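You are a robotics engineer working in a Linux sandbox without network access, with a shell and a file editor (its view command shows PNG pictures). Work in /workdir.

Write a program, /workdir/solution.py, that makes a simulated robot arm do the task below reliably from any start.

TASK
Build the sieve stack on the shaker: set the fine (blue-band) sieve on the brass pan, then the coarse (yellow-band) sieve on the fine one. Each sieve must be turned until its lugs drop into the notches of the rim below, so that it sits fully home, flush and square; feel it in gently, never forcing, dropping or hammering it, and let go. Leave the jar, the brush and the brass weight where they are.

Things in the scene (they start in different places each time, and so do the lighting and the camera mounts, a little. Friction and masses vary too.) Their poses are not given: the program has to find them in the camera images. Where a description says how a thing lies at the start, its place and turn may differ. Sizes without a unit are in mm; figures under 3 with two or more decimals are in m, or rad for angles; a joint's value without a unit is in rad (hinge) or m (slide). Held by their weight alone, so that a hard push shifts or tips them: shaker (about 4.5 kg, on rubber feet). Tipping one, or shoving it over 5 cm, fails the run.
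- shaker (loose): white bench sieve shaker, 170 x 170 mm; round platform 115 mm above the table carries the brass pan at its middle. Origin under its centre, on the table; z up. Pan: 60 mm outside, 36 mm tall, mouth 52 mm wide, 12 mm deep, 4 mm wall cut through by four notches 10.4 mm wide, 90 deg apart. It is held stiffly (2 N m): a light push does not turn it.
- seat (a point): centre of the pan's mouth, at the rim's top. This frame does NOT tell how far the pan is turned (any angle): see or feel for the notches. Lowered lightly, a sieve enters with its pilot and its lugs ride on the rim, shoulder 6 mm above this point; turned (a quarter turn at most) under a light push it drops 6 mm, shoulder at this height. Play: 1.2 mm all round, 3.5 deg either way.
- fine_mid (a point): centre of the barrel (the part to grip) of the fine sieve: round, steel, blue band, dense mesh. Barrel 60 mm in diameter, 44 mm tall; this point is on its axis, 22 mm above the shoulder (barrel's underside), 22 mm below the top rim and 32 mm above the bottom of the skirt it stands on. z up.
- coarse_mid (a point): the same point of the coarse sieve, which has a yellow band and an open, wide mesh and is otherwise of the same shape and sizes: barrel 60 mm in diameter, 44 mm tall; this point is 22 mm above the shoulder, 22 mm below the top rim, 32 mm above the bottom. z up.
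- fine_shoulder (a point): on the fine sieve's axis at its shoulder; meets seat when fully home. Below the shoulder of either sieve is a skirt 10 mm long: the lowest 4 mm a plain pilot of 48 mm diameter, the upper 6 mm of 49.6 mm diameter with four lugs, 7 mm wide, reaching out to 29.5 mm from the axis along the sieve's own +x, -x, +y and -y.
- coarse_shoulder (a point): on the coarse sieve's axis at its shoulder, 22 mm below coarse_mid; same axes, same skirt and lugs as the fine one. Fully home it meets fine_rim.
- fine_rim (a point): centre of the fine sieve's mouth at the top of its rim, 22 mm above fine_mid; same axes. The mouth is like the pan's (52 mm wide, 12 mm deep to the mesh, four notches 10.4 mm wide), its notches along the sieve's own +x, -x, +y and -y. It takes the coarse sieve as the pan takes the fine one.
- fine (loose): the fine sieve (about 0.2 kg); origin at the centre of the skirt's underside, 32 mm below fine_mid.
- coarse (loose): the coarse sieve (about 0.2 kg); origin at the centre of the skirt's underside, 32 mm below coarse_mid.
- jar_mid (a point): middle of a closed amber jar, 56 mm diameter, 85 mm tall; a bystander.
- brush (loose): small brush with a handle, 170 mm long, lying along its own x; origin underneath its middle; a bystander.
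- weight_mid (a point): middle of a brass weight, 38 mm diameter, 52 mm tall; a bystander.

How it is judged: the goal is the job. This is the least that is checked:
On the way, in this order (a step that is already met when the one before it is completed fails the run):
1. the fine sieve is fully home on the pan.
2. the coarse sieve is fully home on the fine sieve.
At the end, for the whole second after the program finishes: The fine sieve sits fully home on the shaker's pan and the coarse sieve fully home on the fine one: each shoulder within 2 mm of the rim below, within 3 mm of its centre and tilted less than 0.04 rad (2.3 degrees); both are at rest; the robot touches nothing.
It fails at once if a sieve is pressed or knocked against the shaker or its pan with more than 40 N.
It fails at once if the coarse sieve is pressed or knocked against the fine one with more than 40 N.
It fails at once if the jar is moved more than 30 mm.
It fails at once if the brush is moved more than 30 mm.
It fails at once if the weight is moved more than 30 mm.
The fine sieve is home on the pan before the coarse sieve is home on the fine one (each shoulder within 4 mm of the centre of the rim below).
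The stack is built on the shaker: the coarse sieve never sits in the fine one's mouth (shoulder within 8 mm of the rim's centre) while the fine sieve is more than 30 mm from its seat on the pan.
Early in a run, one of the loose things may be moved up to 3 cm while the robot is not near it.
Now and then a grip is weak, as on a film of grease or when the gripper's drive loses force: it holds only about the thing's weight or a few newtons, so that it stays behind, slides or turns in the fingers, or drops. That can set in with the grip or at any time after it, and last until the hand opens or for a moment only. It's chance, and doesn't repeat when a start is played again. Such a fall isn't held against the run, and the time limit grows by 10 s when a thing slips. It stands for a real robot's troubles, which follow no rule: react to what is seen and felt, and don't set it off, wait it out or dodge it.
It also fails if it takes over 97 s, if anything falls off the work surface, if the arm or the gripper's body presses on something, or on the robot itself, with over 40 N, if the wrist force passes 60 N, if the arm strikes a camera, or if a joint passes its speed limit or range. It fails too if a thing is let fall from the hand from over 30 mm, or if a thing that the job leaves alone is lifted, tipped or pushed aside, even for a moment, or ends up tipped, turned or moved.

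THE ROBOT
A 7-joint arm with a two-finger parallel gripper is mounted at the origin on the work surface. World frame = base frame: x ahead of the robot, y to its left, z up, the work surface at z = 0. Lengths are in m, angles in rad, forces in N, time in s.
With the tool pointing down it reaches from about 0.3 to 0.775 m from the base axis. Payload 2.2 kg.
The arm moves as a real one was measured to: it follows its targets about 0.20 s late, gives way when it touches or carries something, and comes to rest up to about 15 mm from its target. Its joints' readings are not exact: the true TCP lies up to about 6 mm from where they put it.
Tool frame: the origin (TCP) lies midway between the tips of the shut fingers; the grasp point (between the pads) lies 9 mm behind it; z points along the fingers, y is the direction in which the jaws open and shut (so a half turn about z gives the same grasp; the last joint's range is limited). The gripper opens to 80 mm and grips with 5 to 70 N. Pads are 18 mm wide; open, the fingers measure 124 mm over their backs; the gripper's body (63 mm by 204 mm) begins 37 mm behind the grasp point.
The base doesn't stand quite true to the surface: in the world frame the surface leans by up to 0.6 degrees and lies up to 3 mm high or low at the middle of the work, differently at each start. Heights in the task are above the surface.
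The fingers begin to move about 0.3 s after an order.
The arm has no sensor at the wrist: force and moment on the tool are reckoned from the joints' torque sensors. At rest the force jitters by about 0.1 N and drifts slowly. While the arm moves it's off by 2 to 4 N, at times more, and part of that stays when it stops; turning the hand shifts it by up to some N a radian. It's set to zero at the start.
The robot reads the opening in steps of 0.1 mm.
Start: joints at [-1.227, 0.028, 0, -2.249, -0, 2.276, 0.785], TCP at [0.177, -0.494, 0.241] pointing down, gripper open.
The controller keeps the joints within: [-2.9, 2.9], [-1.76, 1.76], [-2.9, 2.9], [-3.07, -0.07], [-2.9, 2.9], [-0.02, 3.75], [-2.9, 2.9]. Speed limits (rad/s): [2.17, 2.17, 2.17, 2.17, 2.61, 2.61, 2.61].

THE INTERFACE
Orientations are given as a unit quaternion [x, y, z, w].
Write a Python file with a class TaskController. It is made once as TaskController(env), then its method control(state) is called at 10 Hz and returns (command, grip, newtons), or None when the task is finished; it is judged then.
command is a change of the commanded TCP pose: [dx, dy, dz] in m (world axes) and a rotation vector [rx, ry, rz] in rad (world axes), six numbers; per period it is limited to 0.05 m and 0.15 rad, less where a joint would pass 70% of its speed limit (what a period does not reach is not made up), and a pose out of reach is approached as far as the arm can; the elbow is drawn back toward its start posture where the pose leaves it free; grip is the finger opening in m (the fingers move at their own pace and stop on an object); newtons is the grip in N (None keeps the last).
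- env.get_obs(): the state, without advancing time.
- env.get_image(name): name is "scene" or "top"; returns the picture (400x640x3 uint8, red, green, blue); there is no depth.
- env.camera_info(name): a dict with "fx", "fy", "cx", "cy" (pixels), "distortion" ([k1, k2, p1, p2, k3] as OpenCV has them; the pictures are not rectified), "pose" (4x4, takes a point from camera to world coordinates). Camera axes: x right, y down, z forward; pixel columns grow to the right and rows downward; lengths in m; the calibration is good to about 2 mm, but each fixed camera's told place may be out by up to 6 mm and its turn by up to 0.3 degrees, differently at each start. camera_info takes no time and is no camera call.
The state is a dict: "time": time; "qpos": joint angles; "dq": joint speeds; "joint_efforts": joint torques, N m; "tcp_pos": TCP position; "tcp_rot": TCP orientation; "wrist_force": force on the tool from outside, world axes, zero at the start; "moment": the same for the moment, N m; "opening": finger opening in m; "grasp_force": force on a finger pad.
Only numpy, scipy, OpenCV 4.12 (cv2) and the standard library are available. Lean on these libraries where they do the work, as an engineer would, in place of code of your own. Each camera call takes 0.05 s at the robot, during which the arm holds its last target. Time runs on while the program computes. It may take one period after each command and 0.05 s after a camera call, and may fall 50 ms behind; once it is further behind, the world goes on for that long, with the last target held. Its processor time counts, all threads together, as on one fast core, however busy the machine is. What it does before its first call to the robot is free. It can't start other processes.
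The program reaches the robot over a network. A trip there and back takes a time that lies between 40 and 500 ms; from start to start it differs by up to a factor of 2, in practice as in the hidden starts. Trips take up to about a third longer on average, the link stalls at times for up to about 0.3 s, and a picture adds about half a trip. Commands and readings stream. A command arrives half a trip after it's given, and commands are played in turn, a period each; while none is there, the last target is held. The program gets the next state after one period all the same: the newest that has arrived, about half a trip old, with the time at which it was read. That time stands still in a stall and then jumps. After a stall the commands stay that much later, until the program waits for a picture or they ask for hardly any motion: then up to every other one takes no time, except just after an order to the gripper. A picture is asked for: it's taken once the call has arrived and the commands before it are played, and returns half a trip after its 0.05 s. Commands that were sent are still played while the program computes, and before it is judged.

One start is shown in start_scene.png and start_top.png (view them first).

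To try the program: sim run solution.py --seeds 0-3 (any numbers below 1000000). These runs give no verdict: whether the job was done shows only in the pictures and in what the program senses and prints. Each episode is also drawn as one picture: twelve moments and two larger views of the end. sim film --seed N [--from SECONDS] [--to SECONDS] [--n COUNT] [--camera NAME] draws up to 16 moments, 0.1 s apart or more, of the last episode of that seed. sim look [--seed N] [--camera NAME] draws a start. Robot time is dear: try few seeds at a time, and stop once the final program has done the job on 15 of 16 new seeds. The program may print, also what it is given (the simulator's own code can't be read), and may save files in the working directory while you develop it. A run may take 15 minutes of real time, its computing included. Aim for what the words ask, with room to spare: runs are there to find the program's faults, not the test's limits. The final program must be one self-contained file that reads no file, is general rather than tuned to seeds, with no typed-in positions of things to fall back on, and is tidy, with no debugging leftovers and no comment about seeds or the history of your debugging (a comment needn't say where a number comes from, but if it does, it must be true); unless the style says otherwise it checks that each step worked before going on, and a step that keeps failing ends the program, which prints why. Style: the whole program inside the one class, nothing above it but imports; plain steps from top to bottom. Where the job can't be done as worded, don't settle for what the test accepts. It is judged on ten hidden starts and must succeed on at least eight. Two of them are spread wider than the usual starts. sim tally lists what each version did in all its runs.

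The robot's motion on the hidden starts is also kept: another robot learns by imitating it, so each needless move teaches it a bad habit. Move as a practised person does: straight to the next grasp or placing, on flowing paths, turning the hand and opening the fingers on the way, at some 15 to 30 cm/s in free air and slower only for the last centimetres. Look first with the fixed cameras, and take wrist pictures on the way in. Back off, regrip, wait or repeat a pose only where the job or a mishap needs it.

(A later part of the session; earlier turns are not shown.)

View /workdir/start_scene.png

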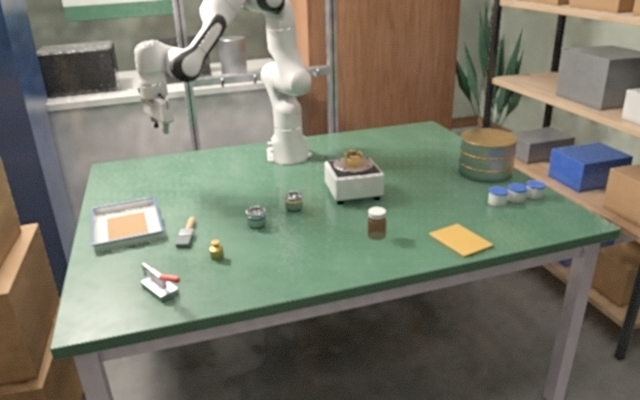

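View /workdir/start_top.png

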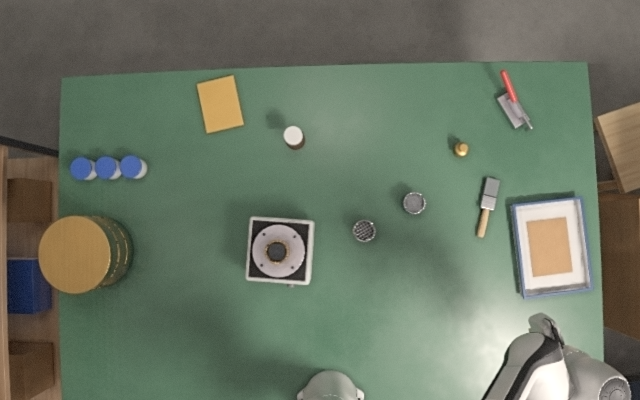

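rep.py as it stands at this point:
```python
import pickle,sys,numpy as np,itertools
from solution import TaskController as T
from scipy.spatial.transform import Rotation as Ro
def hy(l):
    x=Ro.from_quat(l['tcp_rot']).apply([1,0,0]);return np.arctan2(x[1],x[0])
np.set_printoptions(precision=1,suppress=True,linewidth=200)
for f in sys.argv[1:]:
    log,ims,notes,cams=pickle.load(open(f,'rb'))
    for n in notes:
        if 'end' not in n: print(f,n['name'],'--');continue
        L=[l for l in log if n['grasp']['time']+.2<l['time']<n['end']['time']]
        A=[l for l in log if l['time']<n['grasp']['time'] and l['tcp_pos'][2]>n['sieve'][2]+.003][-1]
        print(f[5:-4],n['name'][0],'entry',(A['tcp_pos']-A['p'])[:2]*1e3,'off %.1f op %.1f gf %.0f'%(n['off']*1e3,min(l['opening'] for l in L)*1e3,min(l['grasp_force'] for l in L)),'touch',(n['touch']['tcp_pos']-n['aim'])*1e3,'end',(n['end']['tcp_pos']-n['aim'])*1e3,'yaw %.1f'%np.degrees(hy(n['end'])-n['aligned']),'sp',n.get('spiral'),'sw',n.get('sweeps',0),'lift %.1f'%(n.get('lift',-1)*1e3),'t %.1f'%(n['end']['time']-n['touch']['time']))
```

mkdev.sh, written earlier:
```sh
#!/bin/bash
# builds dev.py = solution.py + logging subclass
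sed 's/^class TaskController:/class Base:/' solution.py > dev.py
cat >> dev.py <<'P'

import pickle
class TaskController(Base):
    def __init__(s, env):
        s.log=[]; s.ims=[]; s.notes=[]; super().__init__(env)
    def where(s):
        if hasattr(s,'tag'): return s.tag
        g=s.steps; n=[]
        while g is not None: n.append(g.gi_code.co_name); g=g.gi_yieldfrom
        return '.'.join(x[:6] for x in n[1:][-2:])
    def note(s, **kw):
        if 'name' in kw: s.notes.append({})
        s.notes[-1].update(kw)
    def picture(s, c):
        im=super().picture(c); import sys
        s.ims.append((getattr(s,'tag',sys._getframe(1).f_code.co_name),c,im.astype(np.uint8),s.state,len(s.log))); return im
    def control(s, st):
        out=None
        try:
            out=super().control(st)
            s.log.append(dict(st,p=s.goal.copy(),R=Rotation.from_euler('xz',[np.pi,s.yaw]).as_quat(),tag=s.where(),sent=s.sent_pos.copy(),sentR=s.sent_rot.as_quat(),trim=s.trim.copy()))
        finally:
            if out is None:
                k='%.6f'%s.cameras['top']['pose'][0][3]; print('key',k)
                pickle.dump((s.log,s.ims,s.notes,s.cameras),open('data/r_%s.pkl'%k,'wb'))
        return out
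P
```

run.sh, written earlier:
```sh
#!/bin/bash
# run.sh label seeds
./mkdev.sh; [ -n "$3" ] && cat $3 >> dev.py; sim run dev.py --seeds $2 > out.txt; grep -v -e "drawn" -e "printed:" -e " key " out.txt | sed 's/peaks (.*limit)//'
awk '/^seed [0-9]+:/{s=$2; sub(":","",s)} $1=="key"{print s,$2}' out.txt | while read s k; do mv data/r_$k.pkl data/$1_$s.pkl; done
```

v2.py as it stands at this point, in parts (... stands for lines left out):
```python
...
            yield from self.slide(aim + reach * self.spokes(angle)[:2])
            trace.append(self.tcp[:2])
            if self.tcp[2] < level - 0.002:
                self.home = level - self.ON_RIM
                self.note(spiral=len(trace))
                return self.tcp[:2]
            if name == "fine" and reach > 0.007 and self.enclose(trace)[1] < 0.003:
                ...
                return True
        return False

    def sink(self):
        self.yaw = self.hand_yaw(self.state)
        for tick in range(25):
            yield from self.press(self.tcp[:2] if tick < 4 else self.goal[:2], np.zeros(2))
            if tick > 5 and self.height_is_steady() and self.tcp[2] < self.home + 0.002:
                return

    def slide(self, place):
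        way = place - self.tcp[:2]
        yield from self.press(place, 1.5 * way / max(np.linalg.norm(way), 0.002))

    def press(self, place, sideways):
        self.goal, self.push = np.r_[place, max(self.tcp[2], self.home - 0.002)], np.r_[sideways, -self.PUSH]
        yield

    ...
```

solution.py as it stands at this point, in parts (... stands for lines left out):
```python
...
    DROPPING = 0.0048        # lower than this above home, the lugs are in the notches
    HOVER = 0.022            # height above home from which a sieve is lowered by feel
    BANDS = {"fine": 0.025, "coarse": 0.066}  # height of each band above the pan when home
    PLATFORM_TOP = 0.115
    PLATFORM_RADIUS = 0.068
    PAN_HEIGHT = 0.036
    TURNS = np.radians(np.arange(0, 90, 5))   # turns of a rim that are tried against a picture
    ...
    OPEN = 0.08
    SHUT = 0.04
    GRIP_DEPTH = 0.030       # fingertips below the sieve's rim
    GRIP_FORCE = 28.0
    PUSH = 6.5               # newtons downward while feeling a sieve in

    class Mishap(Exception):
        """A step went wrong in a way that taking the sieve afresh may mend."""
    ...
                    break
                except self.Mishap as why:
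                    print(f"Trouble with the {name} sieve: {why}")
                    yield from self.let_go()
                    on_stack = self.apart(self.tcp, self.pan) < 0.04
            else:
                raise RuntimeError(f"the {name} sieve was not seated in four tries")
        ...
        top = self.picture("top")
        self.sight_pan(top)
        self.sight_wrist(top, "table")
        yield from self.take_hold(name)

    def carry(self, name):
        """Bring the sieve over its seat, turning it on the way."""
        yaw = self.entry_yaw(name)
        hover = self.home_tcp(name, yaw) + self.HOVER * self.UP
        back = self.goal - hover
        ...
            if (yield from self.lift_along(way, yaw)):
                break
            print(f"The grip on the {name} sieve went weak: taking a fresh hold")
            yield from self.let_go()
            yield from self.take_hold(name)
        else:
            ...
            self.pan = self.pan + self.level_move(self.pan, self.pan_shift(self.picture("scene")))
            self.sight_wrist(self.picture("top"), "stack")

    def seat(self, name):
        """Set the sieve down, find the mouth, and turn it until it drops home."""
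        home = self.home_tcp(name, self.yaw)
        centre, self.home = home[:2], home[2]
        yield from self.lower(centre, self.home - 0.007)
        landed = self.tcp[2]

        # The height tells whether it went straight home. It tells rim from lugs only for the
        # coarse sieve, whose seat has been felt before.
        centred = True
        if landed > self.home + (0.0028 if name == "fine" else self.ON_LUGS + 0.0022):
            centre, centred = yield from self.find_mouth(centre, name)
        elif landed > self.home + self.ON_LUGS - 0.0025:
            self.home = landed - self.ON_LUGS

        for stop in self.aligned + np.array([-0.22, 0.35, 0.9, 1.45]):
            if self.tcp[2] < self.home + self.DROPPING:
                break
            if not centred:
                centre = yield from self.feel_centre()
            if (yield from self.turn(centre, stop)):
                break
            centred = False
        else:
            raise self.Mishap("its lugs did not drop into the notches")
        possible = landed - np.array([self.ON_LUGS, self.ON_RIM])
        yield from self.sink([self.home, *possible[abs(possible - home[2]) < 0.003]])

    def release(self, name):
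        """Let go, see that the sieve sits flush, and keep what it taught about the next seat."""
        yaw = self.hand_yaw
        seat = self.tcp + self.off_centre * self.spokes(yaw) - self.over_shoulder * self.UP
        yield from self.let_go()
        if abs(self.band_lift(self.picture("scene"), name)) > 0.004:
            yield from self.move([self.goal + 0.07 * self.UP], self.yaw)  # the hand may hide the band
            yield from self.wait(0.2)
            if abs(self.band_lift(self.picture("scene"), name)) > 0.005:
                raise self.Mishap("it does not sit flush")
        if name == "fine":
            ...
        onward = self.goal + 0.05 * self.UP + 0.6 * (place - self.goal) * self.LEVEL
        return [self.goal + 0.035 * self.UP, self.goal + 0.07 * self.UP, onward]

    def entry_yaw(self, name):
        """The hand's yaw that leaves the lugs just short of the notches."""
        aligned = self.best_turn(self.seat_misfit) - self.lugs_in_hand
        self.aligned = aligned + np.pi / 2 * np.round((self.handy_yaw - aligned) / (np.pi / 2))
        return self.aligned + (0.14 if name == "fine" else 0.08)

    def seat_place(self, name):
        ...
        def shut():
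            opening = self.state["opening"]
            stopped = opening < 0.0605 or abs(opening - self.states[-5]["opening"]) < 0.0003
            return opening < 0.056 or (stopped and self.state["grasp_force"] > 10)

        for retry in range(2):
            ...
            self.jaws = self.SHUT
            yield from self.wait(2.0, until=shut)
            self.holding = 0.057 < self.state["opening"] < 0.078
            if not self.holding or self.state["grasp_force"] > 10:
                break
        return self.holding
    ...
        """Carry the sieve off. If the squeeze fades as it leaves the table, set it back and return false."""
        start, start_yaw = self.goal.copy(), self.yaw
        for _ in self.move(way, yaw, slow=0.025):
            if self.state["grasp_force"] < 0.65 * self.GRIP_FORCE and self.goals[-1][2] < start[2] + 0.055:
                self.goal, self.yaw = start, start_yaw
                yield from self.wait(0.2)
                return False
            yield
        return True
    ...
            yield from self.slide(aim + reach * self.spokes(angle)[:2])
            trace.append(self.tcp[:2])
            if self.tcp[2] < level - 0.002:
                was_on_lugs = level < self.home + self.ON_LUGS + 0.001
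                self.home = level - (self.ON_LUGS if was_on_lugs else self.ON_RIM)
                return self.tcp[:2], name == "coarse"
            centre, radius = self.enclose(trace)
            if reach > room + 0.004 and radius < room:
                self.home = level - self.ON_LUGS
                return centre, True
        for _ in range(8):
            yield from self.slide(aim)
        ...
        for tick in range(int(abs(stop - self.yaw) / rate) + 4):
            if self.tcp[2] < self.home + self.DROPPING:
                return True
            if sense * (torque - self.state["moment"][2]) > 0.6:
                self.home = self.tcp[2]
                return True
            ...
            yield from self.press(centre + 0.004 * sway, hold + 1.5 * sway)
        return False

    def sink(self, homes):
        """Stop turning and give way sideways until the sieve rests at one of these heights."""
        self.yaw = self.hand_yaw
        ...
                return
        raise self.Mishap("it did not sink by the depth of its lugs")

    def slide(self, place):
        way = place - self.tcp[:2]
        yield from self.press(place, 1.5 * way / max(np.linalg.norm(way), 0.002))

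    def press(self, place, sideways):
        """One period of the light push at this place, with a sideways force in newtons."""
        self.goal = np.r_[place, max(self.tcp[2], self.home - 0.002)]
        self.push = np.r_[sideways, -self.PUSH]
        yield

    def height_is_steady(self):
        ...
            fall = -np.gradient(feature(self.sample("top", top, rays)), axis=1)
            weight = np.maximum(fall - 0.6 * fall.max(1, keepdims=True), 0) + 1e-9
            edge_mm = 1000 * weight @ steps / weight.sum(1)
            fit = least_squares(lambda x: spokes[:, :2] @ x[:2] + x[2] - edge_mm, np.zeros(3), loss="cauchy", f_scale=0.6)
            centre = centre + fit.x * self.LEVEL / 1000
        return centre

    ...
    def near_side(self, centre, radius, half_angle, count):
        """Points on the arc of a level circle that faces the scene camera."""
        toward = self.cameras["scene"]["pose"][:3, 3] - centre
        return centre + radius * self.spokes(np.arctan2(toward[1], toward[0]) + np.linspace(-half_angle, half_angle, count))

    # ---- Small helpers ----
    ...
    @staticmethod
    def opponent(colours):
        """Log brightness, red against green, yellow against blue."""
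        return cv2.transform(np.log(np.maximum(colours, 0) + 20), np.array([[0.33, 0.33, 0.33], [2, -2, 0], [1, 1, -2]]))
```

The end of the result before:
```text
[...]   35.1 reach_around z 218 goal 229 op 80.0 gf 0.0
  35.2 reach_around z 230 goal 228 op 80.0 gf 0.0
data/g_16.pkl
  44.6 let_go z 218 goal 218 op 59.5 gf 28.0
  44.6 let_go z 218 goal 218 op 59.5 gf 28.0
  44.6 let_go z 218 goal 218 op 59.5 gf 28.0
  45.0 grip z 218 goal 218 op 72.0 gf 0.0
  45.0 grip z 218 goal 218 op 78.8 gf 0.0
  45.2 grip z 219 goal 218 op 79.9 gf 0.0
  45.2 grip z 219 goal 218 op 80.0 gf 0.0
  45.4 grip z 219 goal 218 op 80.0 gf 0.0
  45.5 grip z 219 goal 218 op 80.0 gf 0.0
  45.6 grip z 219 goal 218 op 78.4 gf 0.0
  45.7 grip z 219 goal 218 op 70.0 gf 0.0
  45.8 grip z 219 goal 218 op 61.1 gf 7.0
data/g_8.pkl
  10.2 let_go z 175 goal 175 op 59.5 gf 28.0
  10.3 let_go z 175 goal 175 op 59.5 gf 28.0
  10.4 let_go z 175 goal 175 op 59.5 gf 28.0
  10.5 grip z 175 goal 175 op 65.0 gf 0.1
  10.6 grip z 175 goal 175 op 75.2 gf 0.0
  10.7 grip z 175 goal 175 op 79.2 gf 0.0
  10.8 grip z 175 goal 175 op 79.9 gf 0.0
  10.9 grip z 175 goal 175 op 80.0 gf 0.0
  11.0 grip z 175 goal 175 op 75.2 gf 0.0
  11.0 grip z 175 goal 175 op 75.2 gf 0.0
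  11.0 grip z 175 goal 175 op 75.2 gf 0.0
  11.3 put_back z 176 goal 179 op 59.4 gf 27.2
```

```bash
cd /workdir && cp solution.py v8.py && python3 - <<'E'
s=open('solution.py').read()
def R(a,b):
    global s
    assert s.count(a)==1,(s.count(a),a);s=s.replace(a,b)
def B(a,z,b):
    global s
    i=s.index(a);j=s.index(z,i);s=s[:i]+b+s[j:]
B('    def seat(self, name):','    def release(','''    def seat(self, name):
        """Set the sieve down, find the mouth, and turn it until it drops home."""
        expected = self.home_tcp(name, self.yaw)
        centre, centred = expected[:2], True
        yield from self.lower(centre, expected[2] - 0.007)
        landed = self.tcp[2]
        self.home, self.lowest = landed - self.ON_LUGS, landed - self.ON_RIM - 0.003

        # The height tells rim from lugs well only for the coarse sieve, whose seat has been felt.
        if landed > expected[2] + (0.003 if name == "fine" else 0.008):
            centre, centred = yield from self.find_mouth(centre, name)

        for stop in self.aligned + np.array([-0.22, 0.35, 0.9, 1.45]):
            if not centred:
                centre = yield from self.feel_centre()
            while (yield from self.turn(centre, stop)):
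                if (yield from self.sink()):
                    return
                # That drop may have been only the pilot going in: turning on will tell.
                self.home = self.tcp[2] - self.ON_LUGS
                centre = yield from self.feel_centre()
            centred = False
        raise self.Mishap("its lugs did not drop into the notches")

''')
R('''                was_on_lugs = level < self.home + self.ON_LUGS + 0.001
                self.home = level - (self.ON_LUGS if was_on_lugs else self.ON_RIM)
''','''                self.home = level - self.ON_RIM
''')
R('''                self.home = level - self.ON_LUGS
                return centre, True''','''                return centre, True''')
B('    def sink(self, homes):','    def slide(','''    def sink(self):
        """Stop turning and give way sideways; true once the sieve rests at the full depth of its lugs."""
        self.yaw = self.hand_yaw
        for tick in range(25):
            if tick < 4:
                centre = self.tcp[:2]
            stuck = tick > 11  # then a small circle frees it
            yield from self.press(centre + stuck * 0.003 * self.spokes(0.5 * tick)[:2], np.zeros(2))
            if tick > 4 and -0.002 < self.tcp[2] - self.home < 0.0011 and self.height_is_steady():
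                return True
        return False

''')
R('''newtons."""
        self.goal = np.r_[place''','''newtons."""
        if self.tcp[2] < self.lowest:
            raise self.Mishap("it slid in the fingers")
        self.goal = np.r_[place''')
R('''self.state["moment"][2]) > 0.6:''','''self.state["moment"][2]) > 0.55:''')
R('''(0.14 if name == "fine" else 0.08)''','''0.14''')
R('def entry_yaw(self, name):','def entry_yaw(self):');R('self.entry_yaw(name)','self.entry_yaw()')
R('''name)) > 0.004:''','''name)) > self.BAND_DOUBT:''');R('''name)) > 0.005:''','''name)) > self.BAND_DOUBT:''')
R('''    PLATFORM_TOP = 0.115
''','''    BAND_DOUBT = 0.0042      # how far off a band may look in a picture with the sieve still home
    PLATFORM_TOP = 0.115
''')
R('''    GRIP_FORCE = 28.0
''','''    GRIP_FORCE = 28.0
    FIRM = 22.0              # a squeeze below this is a weak grip
''')
R('''self.state["grasp_force"] > 10)''','''self.state["grasp_force"] > self.FIRM)''')
R('''self.state["grasp_force"] > 10:''','''self.state["grasp_force"] > self.FIRM:''')
R('''            yield from self.let_go()
            yield from self.take_hold(name)''','''            yield from self.take_hold(name)''')
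R('''< 0.65 * self.GRIP_FORCE and''','''< self.FIRM and''')
R('''                self.goal, self.yaw = start, start_yaw
                yield from self.wait(0.2)
''','''                self.goal, self.yaw = start + 0.005 * self.UP, start_yaw
                yield from self.wait(0.1)
                yield from self.let_go()
                yield from self.reach_around([start], start_yaw)
''')
# wrap long lines
R('''            fit = least_squares(lambda x: spokes[:, :2] @ x[:2] + x[2] - edge_mm, np.zeros(3), loss="cauchy", f_scale=0.6)''',
'''            fit = least_squares(lambda x: spokes[:, :2] @ x[:2] + x[2] - edge_mm, np.zeros(3),
                                loss="cauchy", f_scale=0.6)''')
R('''        return centre + radius * self.spokes(np.arctan2(toward[1], toward[0]) + np.linspace(-half_angle, half_angle, count))''',
'''        angles = np.arctan2(toward[1], toward[0]) + np.linspace(-half_angle, half_angle, count)
        return centre + radius * self.spokes(angles)''')
R('''        return cv2.transform(np.log(np.maximum(colours, 0) + 20), np.array([[0.33, 0.33, 0.33], [2, -2, 0], [1, 1, -2]]))''',
'''        mix = np.array([[0.33, 0.33, 0.33], [2, -2, 0], [1, 1, -2]])
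        return cv2.transform(np.log(np.maximum(colours, 0) + 20), mix)''')
open('solution.py','w').write(s)
m=open('mkdev.sh').read()
m=m.replace("aim=np.r_[c,s.home]","aim=np.r_[c,z+.007]").replace('''    def sink(s,h):
        yield from super().sink(h); s.note(end=s.state)''','''    def sink(s):
        r=yield from super().sink(); s.note(end=s.state); return r''')
open('mkdev.sh','w').write(m)
E
cat inj3.py; ./run.sh j 17-20 inj3.py; python3 rep.py data/j_*.pkl; python3 pc.py data/j_*.pkl
```

View /workdir/pics/z0.png

```text
Logged=TaskController
class TaskController(Logged):
    weak=False
    def carry(s,name):
        s.weak=True;yield from super().carry(name)
    def let_go(s):
        s.weak=False;yield from super().let_go()
    def control(s,st):
        s.n=s.n+1 if s.weak else 0
        return super().control(dict(st,grasp_force=7.) if s.n>2 else st)
seed 17: ran (39.48 s, 0.6 s of it while the program computed)
  : {'wrist_N': 8.53, 'joint_speed': 0.4}
    The grip on the fine sieve went weak: taking a fresh hold
    The grip on the coarse sieve went weak: taking a fresh hold
    Both sieves are home.
seed 18: ran (42.4 s, 0.53 s of it while the program computed)
  : {'wrist_N': 8.37, 'joint_speed': 0.35}
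    The grip on the fine sieve went weak: taking a fresh hold
    The grip on the coarse sieve went weak: taking a fresh hold
    Both sieves are home.
seed 19: ran (52.98 s, 0.57 s of it while the program computed)
  : {'wrist_N': 7.78, 'joint_speed': 0.31}
    The grip on the fine sieve went weak: taking a fresh hold
    The grip on the coarse sieve went weak: taking a fresh hold
    Both sieves are home.
seed 20: ran (42.21 s, 0.57 s of it while the program computed)
  : {'wrist_N': 8.08, 'joint_speed': 0.29}
    The grip on the fine sieve went weak: taking a fresh hold
    The grip on the coarse sieve went weak: taking a fresh hold
    Both sieves are home.
4 run
j_17 f entry [-3.5 -1. ] off -0.1 op 59.5 gf 0 touch [ 1.6 -0.4 12.6] end [ 4.8 -3.2  2.9] yaw -6.6 sp 17 sw 1 lift 1.5 t 6.9
j_17 c entry [-2.7  0.1] off 0.2 op 59.5 gf 0 touch [ 0.7 -1.  10.9] end [-4.2 -0.5  1.1] yaw 1.6 sp 12 sw 1 lift 1.0 t 3.3
j_18 f entry [-2.  -0.8] off -0.0 op 59.5 gf 0 touch [1.  0.4 5.3] end [-0.1  0.  -0.8] yaw -11.8 sp -26 sw 1 lift -2.5 t 6.9
j_18 c entry [-1.4  1.3] off -0.9 op 59.5 gf 0 touch [1.2 0.1 8.1] end [ 0.9 -1.1  2.3] yaw -0.7 sp 15 sw 2 lift 0.5 t 8.6
j_19 f entry [-3.5 -0.1] off -0.4 op 59.5 gf 0 touch [ 0.6 -1.7 13.2] end [ 2.1 -2.2  4.1] yaw -2.4 sp 2 sw 1 lift 0.0 t 4.8
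j_19 c entry [-5.5 -0.5] off 1.3 op 59.5 gf 0 touch [ 2.4 -1.2  7.7] end [ 6.2 -1.9 -2.9] yaw -7.2 sp None sw 5 lift -2.0 t 19.3
j_20 f entry [-2.1 -0.3] off -0.0 op 59.2 gf 0 touch [ 2.1 -0.2  6.6] end [ 9.3  3.4 -3.2] yaw 7.8 sp 33 sw 1 lift -0.5 t 4.9
j_20 c entry [-2.9  0.5] off -0.9 op 59.5 gf 0 touch [ 1.1 -0.6 10.8] end [-8.6 -0.9  1.2] yaw -2.6 sp 41 sw 1 lift 0.5 t 6.9
```

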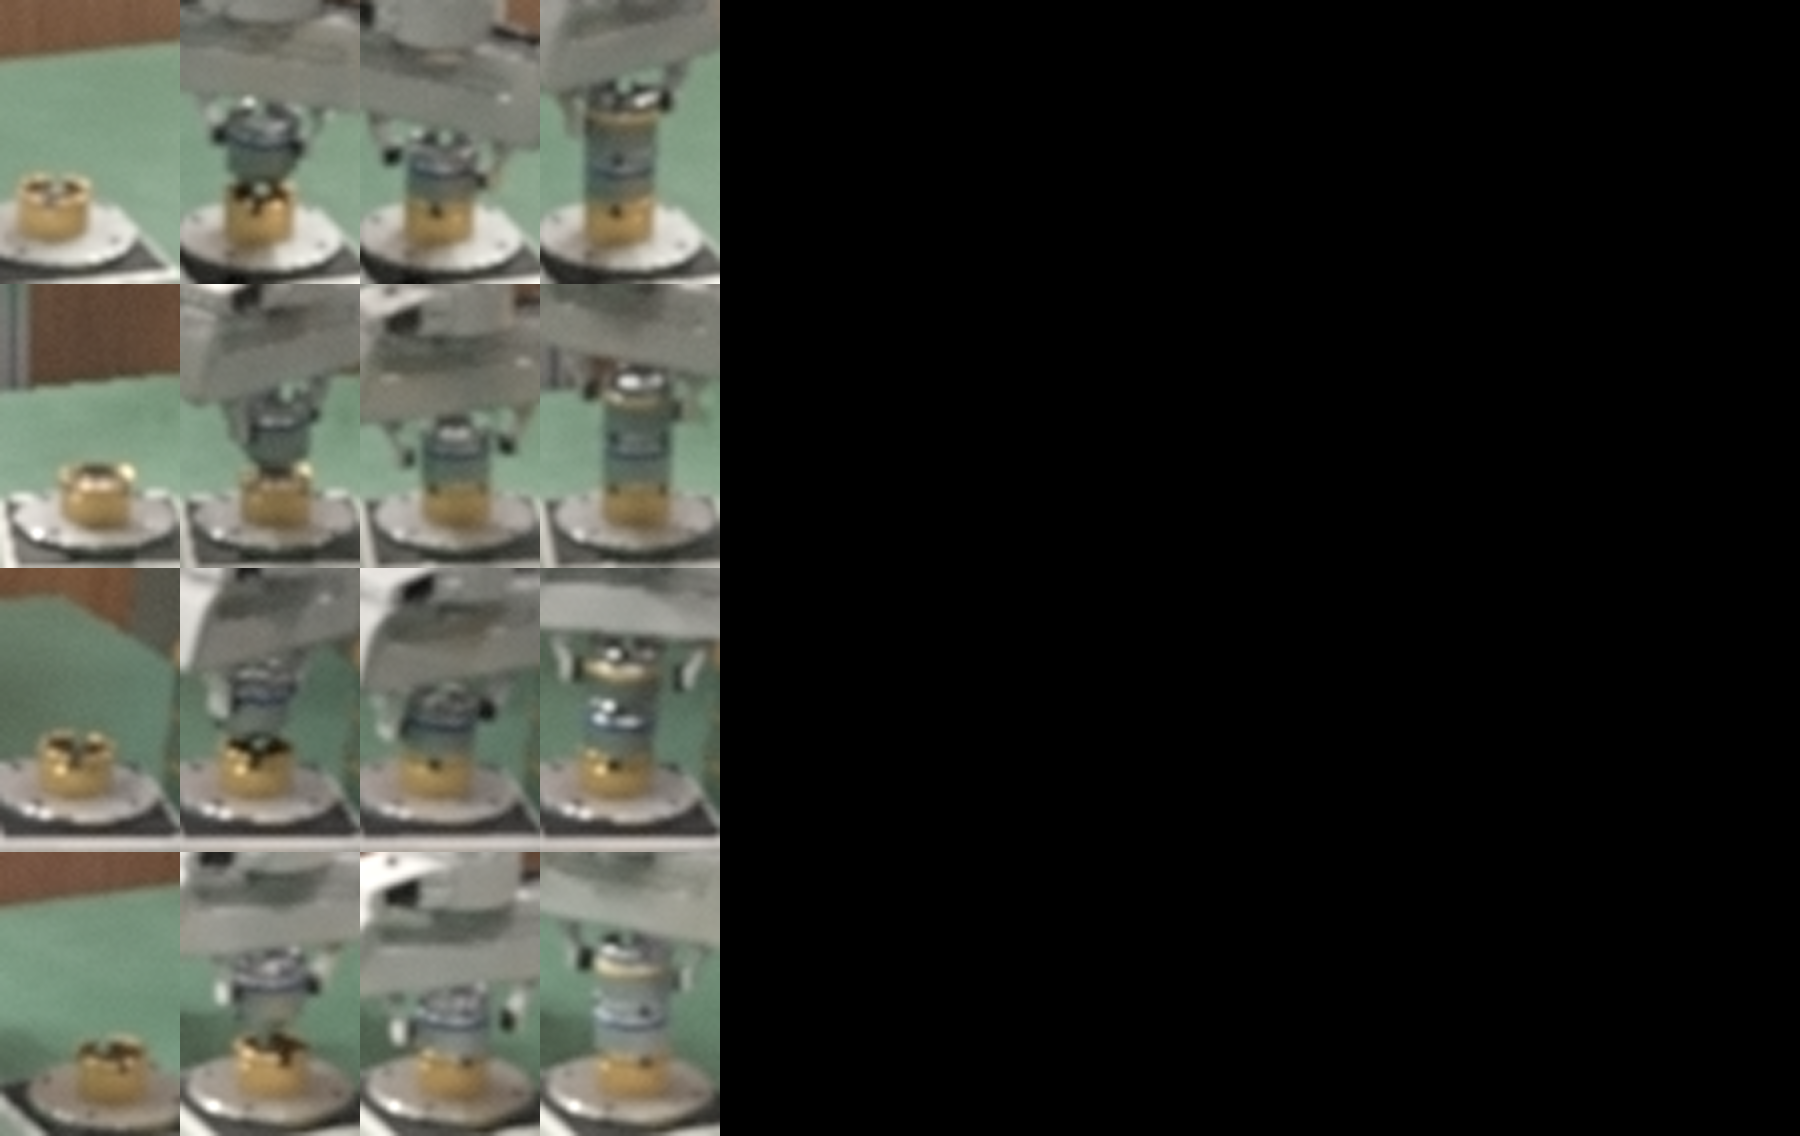

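View /workdir/pics/plot.png

```bash
cd /workdir && python3 - <<'E'
import pickle,numpy as np
from scipy.spatial.transform import Rotation as Ro
np.set_printoptions(precision=1,suppress=True,linewidth=200)
log,ims,notes,cams=pickle.load(open('data/j_20.pkl','rb'))
for n in notes: print(n['name'],'aim',n['aim']*1e3,'touch',n['touch']['tcp_pos']*1e3,'end',n['end']['tcp_pos']*1e3,n['pan']*1e3)
for i,l in enumerate(log[:175]):
    if l['tag'] in('lower','sink','turn','find_mouth','let_go','feel_centre') and i>90:
        R=Ro.from_quat(l['tcp_rot']);x=R.apply([1,0,0])
        print(i,l['tag'],l['tcp_pos']*1e3,l['p'][:2]*1e3,'op %.1f gf %.0f'%(l['opening']*1e3,l['grasp_force']),l['wrist_force'],np.degrees(R.apply([0,0,1])[:2]),'%.1f'%np.degrees(np.arctan2(x[1],x[0])))
E
```

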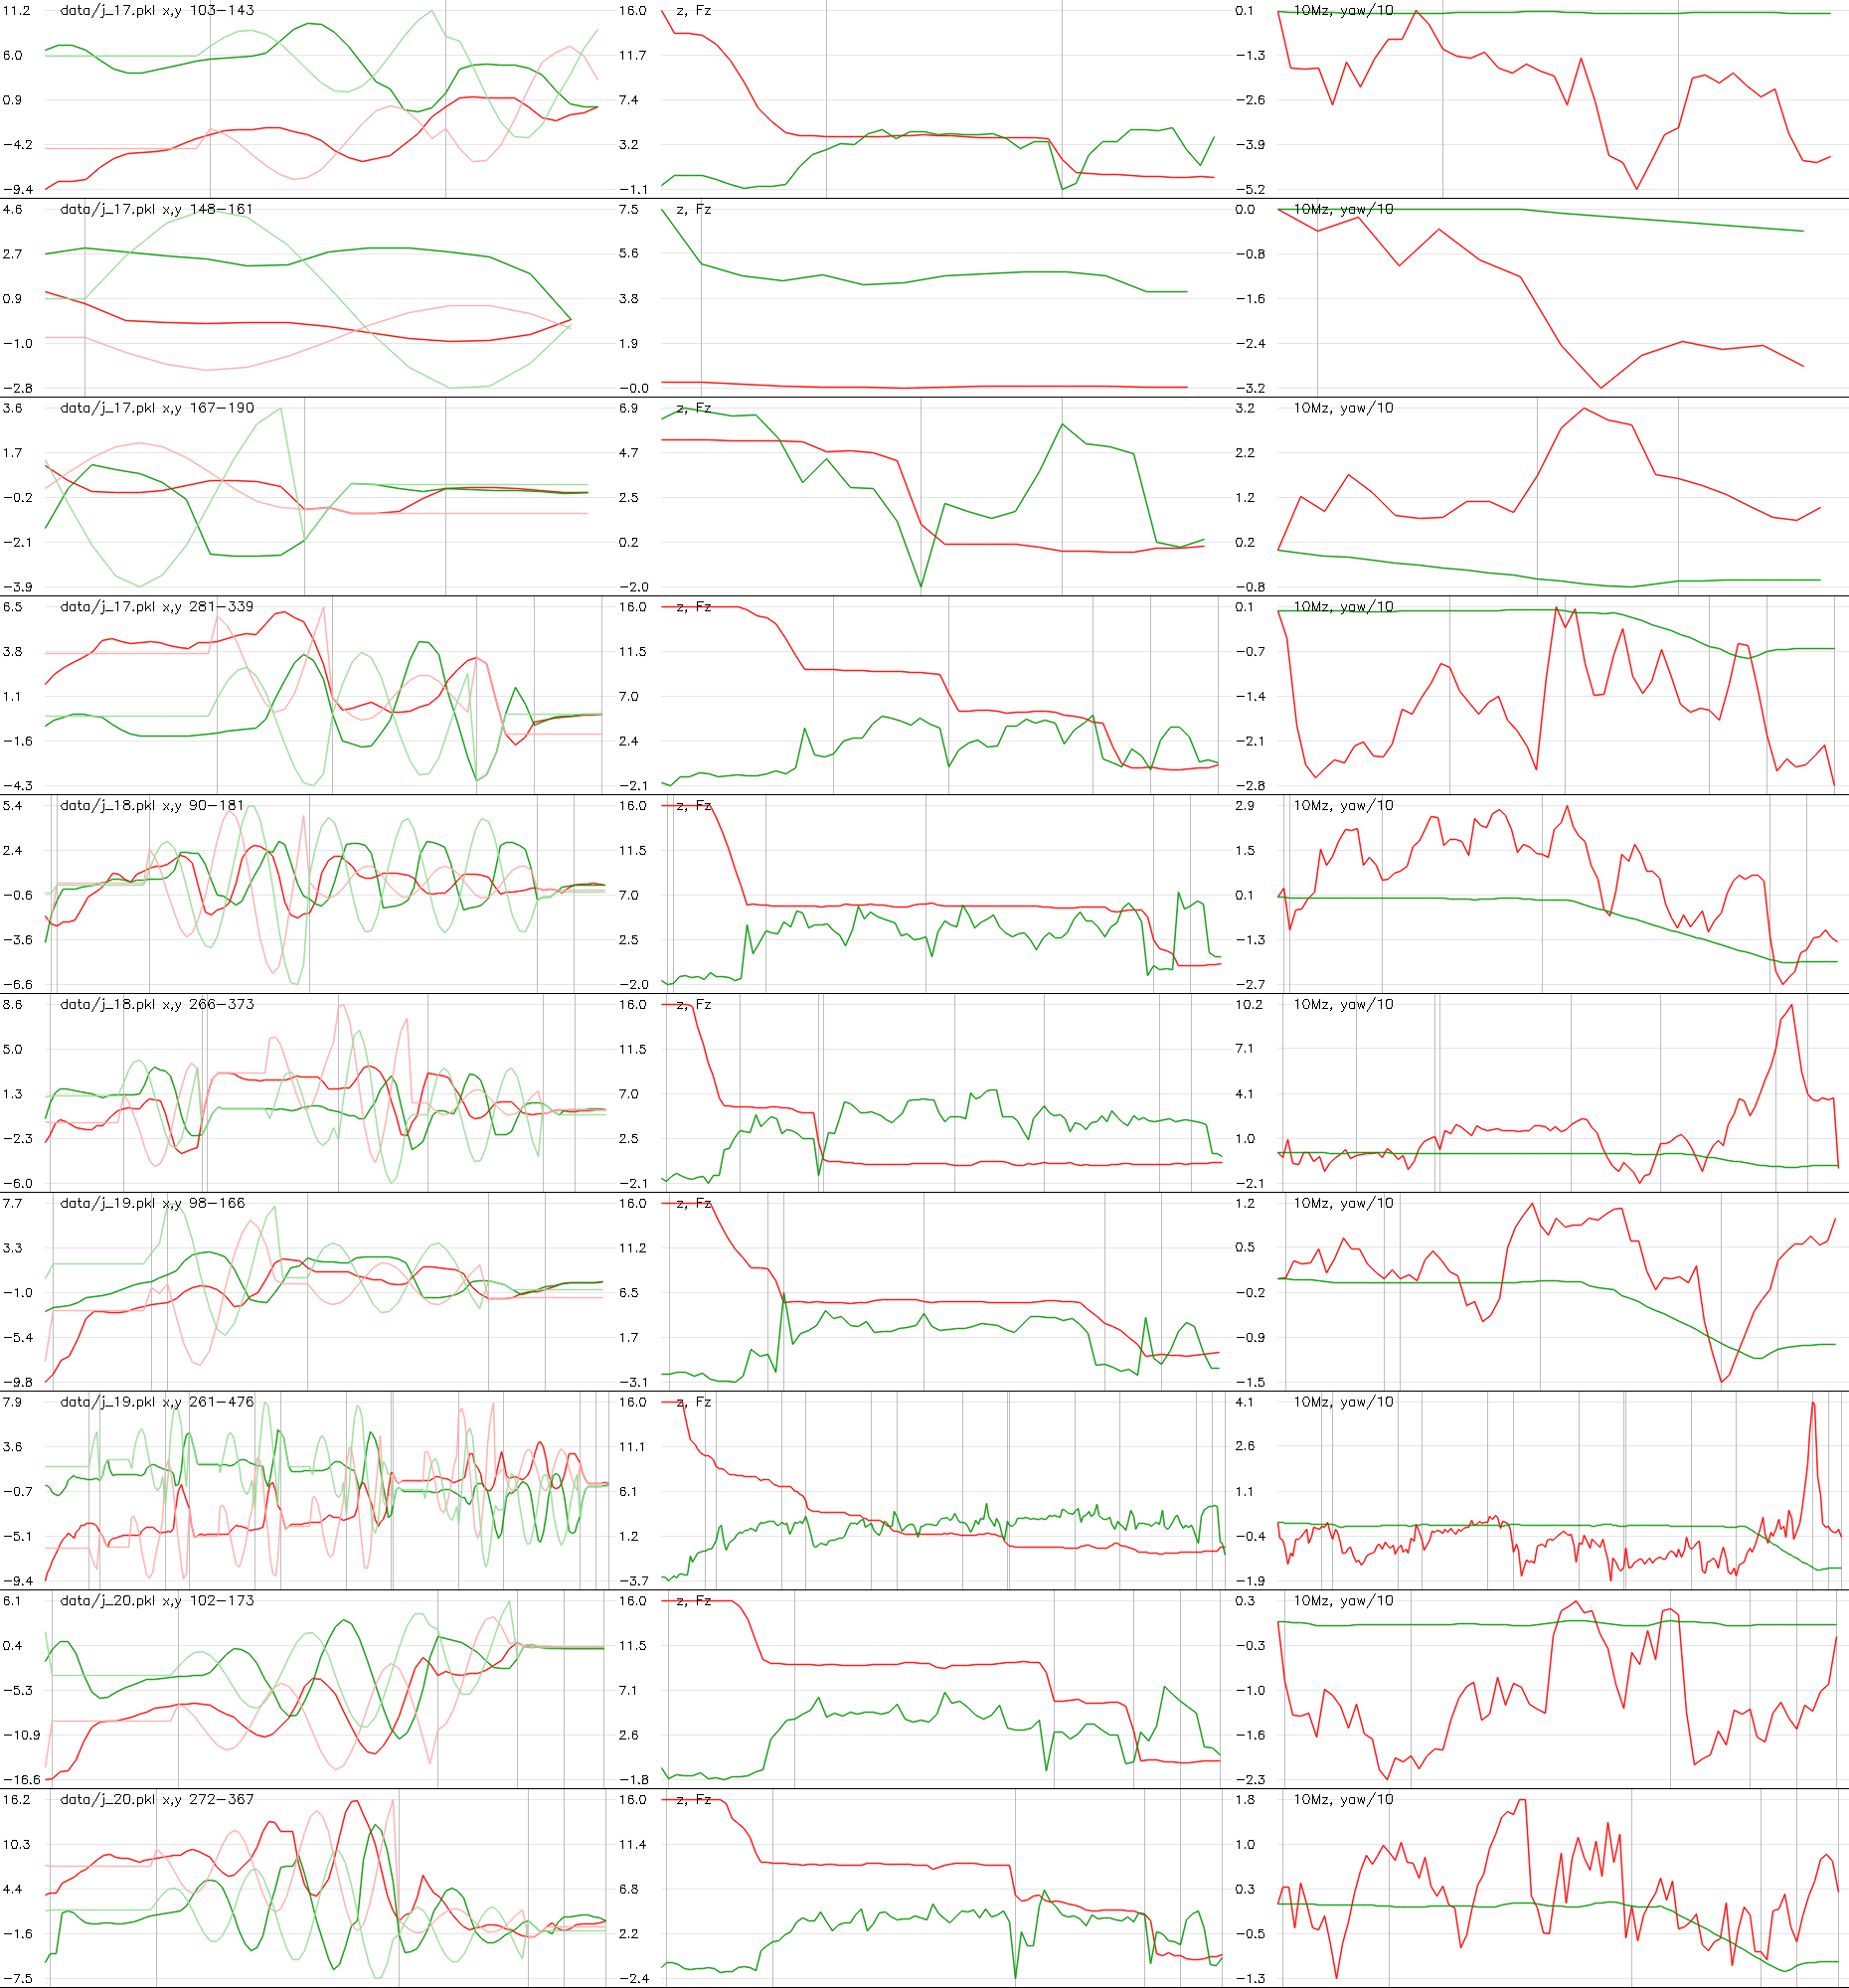

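```text
fine aim [538.7 232.3 166.6] touch [540.9 232.1 173.2] end [548.  235.7 163.4] [534.3 235.7 151. ]
coarse aim [546.5 235.4 206.7] touch [547.6 234.8 217.4] end [537.9 234.6 207.9] [534.3 235.8 151. ]
103 lower [531.4 235.5 196. ] [538.7 232.3] op 59.2 gf 28 [-4.9 -4.  -1.8] [-0.1  0.2] -7.9
104 lower [532.4 236.6 189.1] [538.7 232.3] op 59.2 gf 28 [-6.1 -4.8 -1.4] [-0.2 -0.2] -8.0
105 lower [532.5 236.6 189.1] [538.7 232.3] op 59.2 gf 28 [-6.3 -4.8 -1.5] [-0.2 -0.2] -8.0
106 lower [533.8 235.1 189. ] [538.7 232.3] op 59.2 gf 28 [-6.2 -4.4 -1.5] [-0.1 -0.2] -8.2
107 lower [536.3 232.2 187.9] [538.7 232.3] op 59.2 gf 28 [-5.9 -4.2 -1.2] [-0.1 -0.2] -8.4
108 lower [538.  230.1 185.9] [538.7 232.3] op 59.2 gf 28 [-5.3 -4.2 -1.8] [-0.1 -0.2] -8.6
109 lower [538.6 229.3 183.5] [538.7 232.3] op 59.2 gf 28 [-5.  -3.8 -1.7] [-0.1 -0.3] -8.6
110 lower [538.8 229.5 181.7] [538.7 232.3] op 59.2 gf 28 [-5.4 -3.9 -1.8] [-0.1 -0.3] -8.5
111 lower [538.8 230.1 180.2] [538.7 232.3] op 59.2 gf 28 [-5.9 -3.9 -1.5] [-0.  -0.4] -8.5
112 lower [539.  230.6 178.9] [538.7 232.3] op 59.2 gf 28 [-5.5 -3.8 -1.6] [ 0.  -0.4] -8.4
113 lower [539.2 231.  177.7] [538.7 232.3] op 59.2 gf 28 [-6.  -3.5 -1.5] [ 0.1 -0.4] -8.4
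114 lower [539.7 231.4 175.5] [538.7 232.3] op 59.2 gf 28 [-5.7 -3.4 -1.1] [ 0.2 -0.4] -8.4
115 lower [539.9 231.7 173.7] [538.7 232.3] op 59.2 gf 28 [-5.9 -2.8 -0.9] [ 0.2 -0.4] -8.4
116 lower [540.4 231.8 173.3] [538.7 232.3] op 59.2 gf 28 [-6.7 -3.5  2.2] [ 0.4 -0.4] -8.4
117 lower [540.5 231.9 173.3] [538.7 232.3] op 59.2 gf 28 [-6.7 -3.7  3.1] [ 0.4 -0.3] -8.4
118 lower [540.7 232.  173.2] [538.7 232.3] op 59.2 gf 28 [-7.  -3.7  4. ] [ 0.5 -0.3] -8.4
119 find_mouth [540.9 232.1 173.2] [541.  233.4] op 59.2 gf 28 [-7.1 -3.9  4.2] [ 0.5 -0.3] -8.4
120 find_mouth [540.9 232.1 173.2] [540.4 234.4] op 59.2 gf 28 [-7.3 -4.1  4.6] [ 0.5 -0.3] -8.4
121 find_mouth [541.  232.2 173.2] [539.4 235.1] op 59.2 gf 28 [-7.2 -4.1  5. ] [ 0.5 -0.3] -8.4
122 find_mouth [541.  232.2 173.1] [538.  235.2] op 59.2 gf 28 [-6.7 -4.7  6.3] [ 0.5 -0.2] -8.4
123 find_mouth [540.8 232.6 173.2] [536.7 234.8] op 59.2 gf 28 [-5.5 -4.3  4.4] [ 0.5 -0.2] -8.3
124 find_mouth [540.2 233.7 173.2] [535.7 233.7] op 59.2 gf 28 [-5.  -4.2  4.7] [ 0.4 -0.2] -8.3
125 find_mouth [539.7 234.8 173.1] [535.2 232.3] op 59.2 gf 28 [-4.6 -4.7  4.5] [ 0.4 -0.2] -8.2
126 find_mouth [539.2 235.6 173.1] [535.4 230.6] op 59.2 gf 28 [-4.2 -4.5  4.8] [ 0.4 -0.2] -8.2
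127 find_mouth [538.4 235.5 173.1] [536.3 229.2] op 59.2 gf 28 [-3.7 -3.3  4.7] [ 0.3 -0.2] -8.3
128 find_mouth [537.6 234.9 173.1] [537.9 228.3] op 59.2 gf 28 [-4.4 -2.4  4.9] [ 0.3 -0.2] -8.3
129 find_mouth [537.  233.7 173.2] [539.7 228.1] op 59.2 gf 28 [-4.9 -2.   4.8] [ 0.4 -0.1] -8.4
130 find_mouth [536.8 231.8 173.2] [541.6 228.8] op 59.2 gf 28 [-4.8 -1.9  4.6] [ 0.3 -0.1] -8.4
131 find_mouth [537.2 230.2 173.2] [543.  230.3] op 59.2 gf 28 [-5.4 -2.4  4.9] [ 0.3 -0.1] -8.4
132 find_mouth [538.2 228.  173.2] [543.6 232.4] op 59.2 gf 28 [-5.8 -2.8  5.6] [ 0.3 -0.1] -8.5
133 find_mouth [539.2 227.  173.4] [543.2 234.5] op 59.2 gf 28 [-6.4 -3.5  4.2] [ 0.3 -0.2] -8.5
134 find_mouth [540.9 227.2 173.4] [541.9 236.4] op 59.2 gf 28 [-6.4 -4.3  3.8] [ 0.2 -0.3] -8.5
135 find_mouth [543.2 229.  173.3] [539.8 237.6] op 59.2 gf 28 [-6.2 -5.   4. ] [ 0.2 -0.3] -8.4
136 find_mouth [544.2 231.2 173.3] [537.4 237.7] op 59.2 gf 28 [-6.  -5.   3.9] [ 0.2 -0.3] -8.3
137 find_mouth [544.1 234.5 172.9] [535.1 236.7] op 59.2 gf 28 [-4.5 -5.3  4.7] [ 0.1 -0.3] -8.0
138 find_mouth [543.2 236.8 172.8] [533.3 234.7] op 59.2 gf 28 [-3.7 -6.5  6.8] [ 0.1 -0.2] -7.9
139 find_mouth [542.2 238.5 173.1] [532.6 232.1] op 59.2 gf 28 [-3.5 -5.2  5.7] [ 0.1 -0.2] -7.8
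140 find_mouth [540.  239.4 173.1] [533.1 229.4] op 59.2 gf 28 [-2.6 -4.   6. ] [ 0.2 -0.1] -7.7
141 find_mouth [538.  238.8 173.1] [534.8 227.1] op 59.2 gf 28 [-2.6 -2.7  5.3] [ 0.4 -0. ] -7.8
142 find_mouth [536.1 236.9 173.2] [537.4 225.8] op 59.2 gf 28 [-3.1 -2.2  4.6] [ 0.4 -0. ] -7.9
143 find_mouth [534.8 234.1 173.2] [540.4 225.7] op 59.2 gf 28 [-4.  -2.6  4.2] [ 0.4 -0.1] -8.1
144 find_mouth [534.7 231.1 173.2] [543.3 226.9] op 59.2 gf 28 [-5.  -2.8  4.5] [ 0.3 -0.2] -8.3
145 find_mouth [535.7 228.1 173.2] [545.3 229.4] op 59.2 gf 28 [-5.5 -3.1  5.6] [ 0.3 -0.2] -8.4
146 find_mouth [537.2 225.5 173.4] [546.1 232.5] op 59.2 gf 28 [-5.9 -2.9  3.2] [ 0.3 -0.1] -8.5
147 find_mouth [539.5 224.1 173.4] [545.4 235.8] op 59.2 gf 28 [-5.9 -3.7  3.1] [ 0.3 -0.2] -8.5
148 find_mouth [542.4 224.9 173.4] [543.3 238.5] op 59.2 gf 28 [-6.  -4.7  3. ] [ 0.2 -0.2] -8.5
149 find_mouth [545.5 227.1 173.4] [540.2 240. ] op 59.2 gf 28 [-5.1 -5.9  3.3] [ 0.1 -0.2] -8.5
150 find_mouth [546.9 230.4 173.4] [536.6 240.1] op 59.2 gf 28 [-5.1 -5.6  4.1] [ 0.1 -0.2] -8.2
151 find_mouth [546.1 234.5 172.4] [533.3 238.5] op 59.2 gf 28 [-3.8 -4.5 -1. ] [ 0.1 -0.2] -7.9
152 feel_centre [544.6 237.1 169.6] [537.7 238. ] op 59.2 gf 28 [ 0.8 -9.3  2.9] [-0.1 -0.4] -7.8
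153 feel_centre [545.1 236.8 169.5] [538.4 234.4] op 59.2 gf 28 [-1.3 -8.7  2.9] [-0.  -0.3] -7.9
154 feel_centre [544.6 236.6 169.6] [540.3 231.5] op 59.2 gf 28 [-0.1 -6.1  2.2] [ 0.5 -0.1] -7.9
155 feel_centre [544.5 236.4 169.7] [543.4 229.9] op 59.2 gf 28 [-0.7 -4.5  2.7] [0.9 0.1] -8.0
156 feel_centre [544.8 235.8 169.4] [546.8 229.8] op 59.2 gf 28 [-1.7 -2.9  3.7] [1.  0.1] -8.0
157 feel_centre [544.9 235.2 169.3] [549.8 231.3] op 59.2 gf 28 [-2.7 -1.7  3.6] [1.  0.1] -8.1
158 feel_centre [545.2 234.2 169.3] [551.7 233.8] op 59.2 gf 28 [-3.6 -1.   3. ] [0.9 0.1] -8.3
159 feel_centre [545.8 233.2 169.5] [552.  236.8] op 59.2 gf 28 [-4.3 -0.2  2.6] [0.9 0.2] -8.4
160 feel_centre [546.4 233.  169.4] [550.7 239.8] op 59.2 gf 28 [-6.3 -2.1  2.6] [0.6 0.1] -8.5
161 feel_centre [548.  233.2 169.1] [548.6 241.8] op 59.2 gf 28 [-6.7 -1.1 -0.3] [ 0.1 -0.1] -8.5
162 sink [548.7 234.4 166.5] [548.7 234.4] op 59.2 gf 28 [-7.2 -4.2 -0.1] [-0.2 -0.2] -8.5
163 sink [548.3 236.  163.6] [548.3 236. ] op 59.2 gf 28 [-7.5 -8.3  2.9] [-0.5 -0.3] -8.3
164 sink [548.1 236.1 163.7] [548.1 236.1] op 59.2 gf 28 [-6.4 -8.4  2. ] [-0.6 -0.4] -8.3
165 sink [548.2 235.7 163.7] [548.2 235.7] op 59.2 gf 28 [-7.3 -4.8  3.4] [-0.6 -0.4] -8.3
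166 sink [548.2 235.7 163.5] [548.2 235.7] op 59.2 gf 28 [-8.7 -5.3  7.4] [-0.6 -0.4] -8.3
167 sink [548.1 235.7 163.4] [548.2 235.7] op 59.2 gf 28 [-7.5 -4.9  6.6] [-0.4 -0.3] -8.3
168 let_go [548.  235.7 163.4] [548.2 235.7] op 59.2 gf 28 [-6.5 -4.6  6. ] [-0.2 -0.2] -8.3
169 let_go [547.9 235.7 163.4] [548.2 235.7] op 59.2 gf 28 [-5.8 -4.5  5.4] [-0.  -0.1] -8.3
170 let_go [548.  235.7 163.4] [548.2 235.7] op 59.2 gf 28 [-5.8 -4.4  4.7] [ 0.  -0.1] -8.3
171 let_go [548.  235.7 163.6] [548.2 235.7] op 59.2 gf 28 [-5.7 -4.3  1.3] [ 0.1 -0.1] -8.3
172 let_go [548.  235.6 163.6] [548.2 235.7] op 59.2 gf 28 [-5.8 -4.3  1.3] [ 0.1 -0.1] -8.3
```

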